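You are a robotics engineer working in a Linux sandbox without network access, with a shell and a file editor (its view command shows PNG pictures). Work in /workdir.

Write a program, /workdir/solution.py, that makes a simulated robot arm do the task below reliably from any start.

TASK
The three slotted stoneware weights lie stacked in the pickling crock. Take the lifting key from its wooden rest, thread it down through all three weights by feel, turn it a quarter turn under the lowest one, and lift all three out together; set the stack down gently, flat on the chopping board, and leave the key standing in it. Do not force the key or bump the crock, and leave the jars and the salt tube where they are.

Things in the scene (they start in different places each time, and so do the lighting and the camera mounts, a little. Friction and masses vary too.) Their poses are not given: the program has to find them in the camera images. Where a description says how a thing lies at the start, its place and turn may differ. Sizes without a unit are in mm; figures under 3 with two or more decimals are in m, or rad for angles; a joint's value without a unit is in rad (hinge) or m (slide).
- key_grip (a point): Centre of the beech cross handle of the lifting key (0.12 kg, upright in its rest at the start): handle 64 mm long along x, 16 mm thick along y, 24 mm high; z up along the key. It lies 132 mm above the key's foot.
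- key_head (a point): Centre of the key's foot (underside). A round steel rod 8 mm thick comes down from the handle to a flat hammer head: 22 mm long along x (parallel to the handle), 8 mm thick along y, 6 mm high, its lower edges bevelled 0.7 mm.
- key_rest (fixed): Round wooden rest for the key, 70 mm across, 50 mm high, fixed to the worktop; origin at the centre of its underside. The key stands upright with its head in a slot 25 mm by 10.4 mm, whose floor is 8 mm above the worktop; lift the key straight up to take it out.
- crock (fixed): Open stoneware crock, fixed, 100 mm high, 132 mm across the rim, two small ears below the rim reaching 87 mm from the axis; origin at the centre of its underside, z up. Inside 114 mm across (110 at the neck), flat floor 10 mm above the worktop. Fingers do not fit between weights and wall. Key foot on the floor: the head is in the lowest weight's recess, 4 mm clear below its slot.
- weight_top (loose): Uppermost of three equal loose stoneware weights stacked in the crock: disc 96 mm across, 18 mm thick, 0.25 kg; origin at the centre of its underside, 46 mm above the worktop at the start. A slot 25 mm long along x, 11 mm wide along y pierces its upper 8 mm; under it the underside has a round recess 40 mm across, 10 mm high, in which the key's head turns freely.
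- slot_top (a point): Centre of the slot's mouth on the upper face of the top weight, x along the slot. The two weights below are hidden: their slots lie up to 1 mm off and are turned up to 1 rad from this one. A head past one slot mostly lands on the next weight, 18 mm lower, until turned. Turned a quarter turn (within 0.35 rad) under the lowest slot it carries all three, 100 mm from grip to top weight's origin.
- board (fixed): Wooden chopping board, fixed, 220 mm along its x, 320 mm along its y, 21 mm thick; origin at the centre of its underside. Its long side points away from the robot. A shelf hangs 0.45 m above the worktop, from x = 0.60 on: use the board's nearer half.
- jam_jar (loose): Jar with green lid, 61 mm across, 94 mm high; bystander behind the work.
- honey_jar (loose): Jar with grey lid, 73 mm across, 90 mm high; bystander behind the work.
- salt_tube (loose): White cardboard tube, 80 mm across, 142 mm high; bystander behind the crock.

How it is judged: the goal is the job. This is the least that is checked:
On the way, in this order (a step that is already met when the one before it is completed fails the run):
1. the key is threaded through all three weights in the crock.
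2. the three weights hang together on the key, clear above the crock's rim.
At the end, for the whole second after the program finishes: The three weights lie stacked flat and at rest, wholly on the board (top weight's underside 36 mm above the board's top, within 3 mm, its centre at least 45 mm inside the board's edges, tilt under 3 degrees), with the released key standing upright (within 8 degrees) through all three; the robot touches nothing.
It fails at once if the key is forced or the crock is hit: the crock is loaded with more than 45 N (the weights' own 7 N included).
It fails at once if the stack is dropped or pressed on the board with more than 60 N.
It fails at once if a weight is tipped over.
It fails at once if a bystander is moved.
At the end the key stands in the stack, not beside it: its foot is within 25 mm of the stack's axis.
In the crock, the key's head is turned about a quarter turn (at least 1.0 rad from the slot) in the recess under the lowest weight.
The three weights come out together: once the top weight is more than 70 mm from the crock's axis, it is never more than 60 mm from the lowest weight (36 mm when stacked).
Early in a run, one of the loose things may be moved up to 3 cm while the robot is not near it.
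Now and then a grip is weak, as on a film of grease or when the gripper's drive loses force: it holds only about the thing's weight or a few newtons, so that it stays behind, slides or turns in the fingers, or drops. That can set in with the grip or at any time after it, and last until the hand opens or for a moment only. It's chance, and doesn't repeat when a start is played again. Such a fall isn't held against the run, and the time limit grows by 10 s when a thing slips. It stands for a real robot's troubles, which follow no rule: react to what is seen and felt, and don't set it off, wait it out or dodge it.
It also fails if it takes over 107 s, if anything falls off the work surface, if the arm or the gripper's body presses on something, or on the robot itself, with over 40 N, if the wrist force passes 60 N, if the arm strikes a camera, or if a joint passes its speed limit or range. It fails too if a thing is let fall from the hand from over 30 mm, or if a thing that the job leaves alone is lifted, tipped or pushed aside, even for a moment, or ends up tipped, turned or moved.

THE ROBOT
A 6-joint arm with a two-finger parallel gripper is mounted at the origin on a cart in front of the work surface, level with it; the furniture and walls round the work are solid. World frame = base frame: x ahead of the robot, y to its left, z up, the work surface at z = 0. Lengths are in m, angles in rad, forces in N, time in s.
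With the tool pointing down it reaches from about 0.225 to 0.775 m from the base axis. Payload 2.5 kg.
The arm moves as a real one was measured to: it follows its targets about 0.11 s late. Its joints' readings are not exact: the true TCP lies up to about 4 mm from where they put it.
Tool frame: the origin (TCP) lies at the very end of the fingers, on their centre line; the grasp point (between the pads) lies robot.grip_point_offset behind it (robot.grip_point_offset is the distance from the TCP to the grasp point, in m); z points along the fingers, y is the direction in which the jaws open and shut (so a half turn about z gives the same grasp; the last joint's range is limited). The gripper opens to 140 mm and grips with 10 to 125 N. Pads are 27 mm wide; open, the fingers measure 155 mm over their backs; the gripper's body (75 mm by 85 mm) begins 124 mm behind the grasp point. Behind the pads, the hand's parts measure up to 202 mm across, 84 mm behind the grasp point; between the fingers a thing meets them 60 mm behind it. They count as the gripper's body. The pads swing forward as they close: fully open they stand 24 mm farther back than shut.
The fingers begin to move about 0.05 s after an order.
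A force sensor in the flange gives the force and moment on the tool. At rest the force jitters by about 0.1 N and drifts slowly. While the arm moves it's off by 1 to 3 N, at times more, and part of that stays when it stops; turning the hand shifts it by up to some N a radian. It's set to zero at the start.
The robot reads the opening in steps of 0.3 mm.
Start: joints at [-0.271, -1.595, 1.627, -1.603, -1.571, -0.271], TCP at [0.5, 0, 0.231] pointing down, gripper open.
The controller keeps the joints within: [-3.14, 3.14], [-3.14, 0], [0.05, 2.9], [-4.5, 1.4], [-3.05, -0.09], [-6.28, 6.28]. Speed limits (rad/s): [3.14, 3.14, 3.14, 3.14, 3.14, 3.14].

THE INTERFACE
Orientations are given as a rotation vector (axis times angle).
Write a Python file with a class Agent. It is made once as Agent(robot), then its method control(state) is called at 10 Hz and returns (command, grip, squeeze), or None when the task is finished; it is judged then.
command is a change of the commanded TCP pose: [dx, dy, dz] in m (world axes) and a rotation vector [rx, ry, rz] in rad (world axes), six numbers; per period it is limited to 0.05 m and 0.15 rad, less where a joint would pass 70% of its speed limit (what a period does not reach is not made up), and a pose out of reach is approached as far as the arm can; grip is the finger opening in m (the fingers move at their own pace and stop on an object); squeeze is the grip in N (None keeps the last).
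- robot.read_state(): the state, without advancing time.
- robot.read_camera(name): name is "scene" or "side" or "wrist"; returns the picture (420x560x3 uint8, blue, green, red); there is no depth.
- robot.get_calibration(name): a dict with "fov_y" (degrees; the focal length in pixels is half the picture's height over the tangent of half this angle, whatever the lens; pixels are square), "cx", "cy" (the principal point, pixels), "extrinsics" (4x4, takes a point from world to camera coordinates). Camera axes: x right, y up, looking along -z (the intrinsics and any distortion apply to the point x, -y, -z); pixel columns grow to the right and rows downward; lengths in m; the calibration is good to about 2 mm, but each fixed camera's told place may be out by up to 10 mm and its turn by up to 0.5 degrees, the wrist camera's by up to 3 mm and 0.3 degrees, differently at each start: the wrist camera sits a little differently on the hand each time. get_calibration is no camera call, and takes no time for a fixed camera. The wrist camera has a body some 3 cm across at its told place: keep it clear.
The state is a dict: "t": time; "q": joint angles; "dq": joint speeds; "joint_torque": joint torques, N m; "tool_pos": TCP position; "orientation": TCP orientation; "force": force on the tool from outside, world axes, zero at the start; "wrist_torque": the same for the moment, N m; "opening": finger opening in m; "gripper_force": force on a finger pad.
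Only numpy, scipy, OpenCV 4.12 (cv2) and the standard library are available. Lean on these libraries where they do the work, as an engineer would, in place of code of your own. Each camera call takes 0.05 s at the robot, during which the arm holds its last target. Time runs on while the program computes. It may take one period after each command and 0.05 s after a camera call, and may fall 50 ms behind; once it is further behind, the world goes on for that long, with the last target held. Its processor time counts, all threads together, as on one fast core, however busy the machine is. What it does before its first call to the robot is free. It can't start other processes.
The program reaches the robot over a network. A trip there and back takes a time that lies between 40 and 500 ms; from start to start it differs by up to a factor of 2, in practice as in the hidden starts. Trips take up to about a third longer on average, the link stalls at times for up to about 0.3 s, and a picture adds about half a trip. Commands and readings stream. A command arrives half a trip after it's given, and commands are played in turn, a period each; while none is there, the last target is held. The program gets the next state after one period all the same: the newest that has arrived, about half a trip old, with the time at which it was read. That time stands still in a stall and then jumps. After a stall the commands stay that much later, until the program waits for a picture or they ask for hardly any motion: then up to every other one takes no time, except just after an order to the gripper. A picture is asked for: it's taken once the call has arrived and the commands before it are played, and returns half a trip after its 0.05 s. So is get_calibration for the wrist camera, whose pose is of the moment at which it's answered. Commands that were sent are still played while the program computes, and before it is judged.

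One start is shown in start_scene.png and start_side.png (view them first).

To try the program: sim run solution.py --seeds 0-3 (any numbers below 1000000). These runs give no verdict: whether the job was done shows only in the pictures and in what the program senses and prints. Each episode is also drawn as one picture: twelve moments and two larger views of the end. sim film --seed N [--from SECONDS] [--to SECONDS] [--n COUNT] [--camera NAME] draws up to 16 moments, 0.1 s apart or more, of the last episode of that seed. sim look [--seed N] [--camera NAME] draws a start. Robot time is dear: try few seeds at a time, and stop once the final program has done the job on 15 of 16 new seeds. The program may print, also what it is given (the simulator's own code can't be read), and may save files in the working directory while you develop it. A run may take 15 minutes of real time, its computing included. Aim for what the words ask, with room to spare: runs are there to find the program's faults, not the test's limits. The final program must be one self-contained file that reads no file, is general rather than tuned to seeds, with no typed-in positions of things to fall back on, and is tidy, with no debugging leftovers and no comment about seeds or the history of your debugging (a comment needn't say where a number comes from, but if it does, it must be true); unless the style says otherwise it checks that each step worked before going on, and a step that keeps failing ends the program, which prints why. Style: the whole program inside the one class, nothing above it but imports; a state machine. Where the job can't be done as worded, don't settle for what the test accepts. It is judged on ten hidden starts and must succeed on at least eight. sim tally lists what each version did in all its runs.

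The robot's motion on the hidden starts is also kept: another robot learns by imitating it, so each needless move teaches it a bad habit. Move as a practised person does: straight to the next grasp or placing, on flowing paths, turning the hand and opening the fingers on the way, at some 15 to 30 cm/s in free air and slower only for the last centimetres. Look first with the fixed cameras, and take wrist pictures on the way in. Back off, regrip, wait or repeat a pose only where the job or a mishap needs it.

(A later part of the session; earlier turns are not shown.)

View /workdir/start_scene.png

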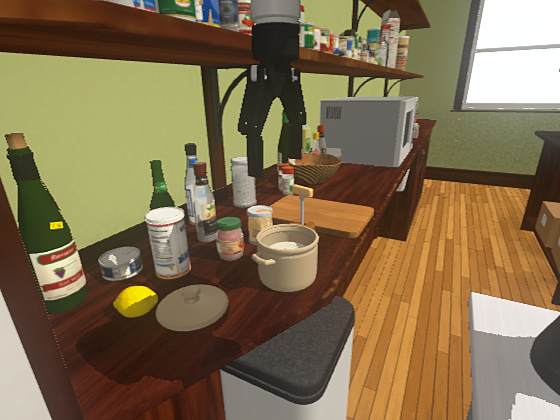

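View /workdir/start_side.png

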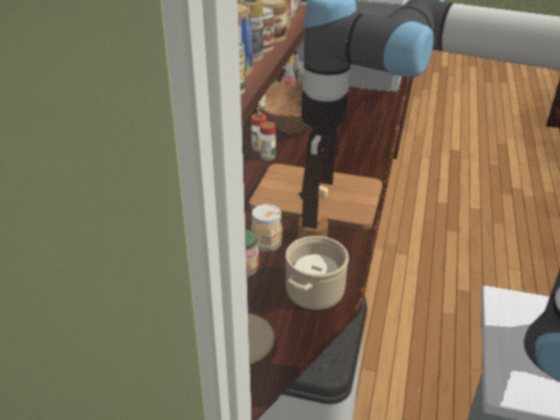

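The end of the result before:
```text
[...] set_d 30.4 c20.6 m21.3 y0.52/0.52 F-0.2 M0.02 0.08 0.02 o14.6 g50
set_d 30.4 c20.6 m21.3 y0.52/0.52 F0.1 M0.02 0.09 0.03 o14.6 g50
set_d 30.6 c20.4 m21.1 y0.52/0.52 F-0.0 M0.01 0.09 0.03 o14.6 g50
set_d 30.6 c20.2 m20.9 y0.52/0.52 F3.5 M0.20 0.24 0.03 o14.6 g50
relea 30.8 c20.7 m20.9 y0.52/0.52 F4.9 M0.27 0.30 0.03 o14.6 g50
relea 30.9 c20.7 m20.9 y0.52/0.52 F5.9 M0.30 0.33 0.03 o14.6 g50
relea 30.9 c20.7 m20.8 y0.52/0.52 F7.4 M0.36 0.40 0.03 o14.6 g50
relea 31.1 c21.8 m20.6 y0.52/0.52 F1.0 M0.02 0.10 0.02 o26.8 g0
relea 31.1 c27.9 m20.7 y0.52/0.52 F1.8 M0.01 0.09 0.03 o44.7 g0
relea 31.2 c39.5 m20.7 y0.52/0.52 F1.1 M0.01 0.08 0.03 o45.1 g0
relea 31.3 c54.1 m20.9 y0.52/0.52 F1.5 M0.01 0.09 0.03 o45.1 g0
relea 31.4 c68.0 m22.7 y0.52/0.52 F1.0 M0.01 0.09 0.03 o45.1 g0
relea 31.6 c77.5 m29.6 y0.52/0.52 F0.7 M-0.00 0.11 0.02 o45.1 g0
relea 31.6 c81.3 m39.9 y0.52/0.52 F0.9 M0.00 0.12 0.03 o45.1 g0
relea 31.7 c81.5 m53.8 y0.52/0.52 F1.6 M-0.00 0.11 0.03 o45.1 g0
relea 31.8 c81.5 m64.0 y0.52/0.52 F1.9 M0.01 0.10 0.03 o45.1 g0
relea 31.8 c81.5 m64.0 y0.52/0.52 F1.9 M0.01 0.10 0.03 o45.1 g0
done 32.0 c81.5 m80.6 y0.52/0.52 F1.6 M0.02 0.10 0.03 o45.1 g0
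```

```bash
cd /workdir; cat > pp.py <<'E'
import pickle,sys,cv2,numpy as np
T=[]
for n in sys.argv[1:]:
    log,pics=pickle.load(open('data/'+n+'.pk','rb'))
    for p in pics[3:]:
        im=cv2.resize(p[2][130:350,190:350],None,fx=2,fy=2,interpolation=cv2.INTER_CUBIC); cv2.putText(im,'%s %.1f'%(p[0],p[5]['t']),(5,430),0,.7,(0,255,0),2); T.append(im)
T+=[T[0]*0]*(-len(T)%6)
cv2.imwrite('v.png',np.vstack([np.hstack(T[i:i+6]) for i in range(0,len(T),6)]))
E
python3 pp.py r_545_149 r_532_240 r_446_187
```

View /workdir/v.png

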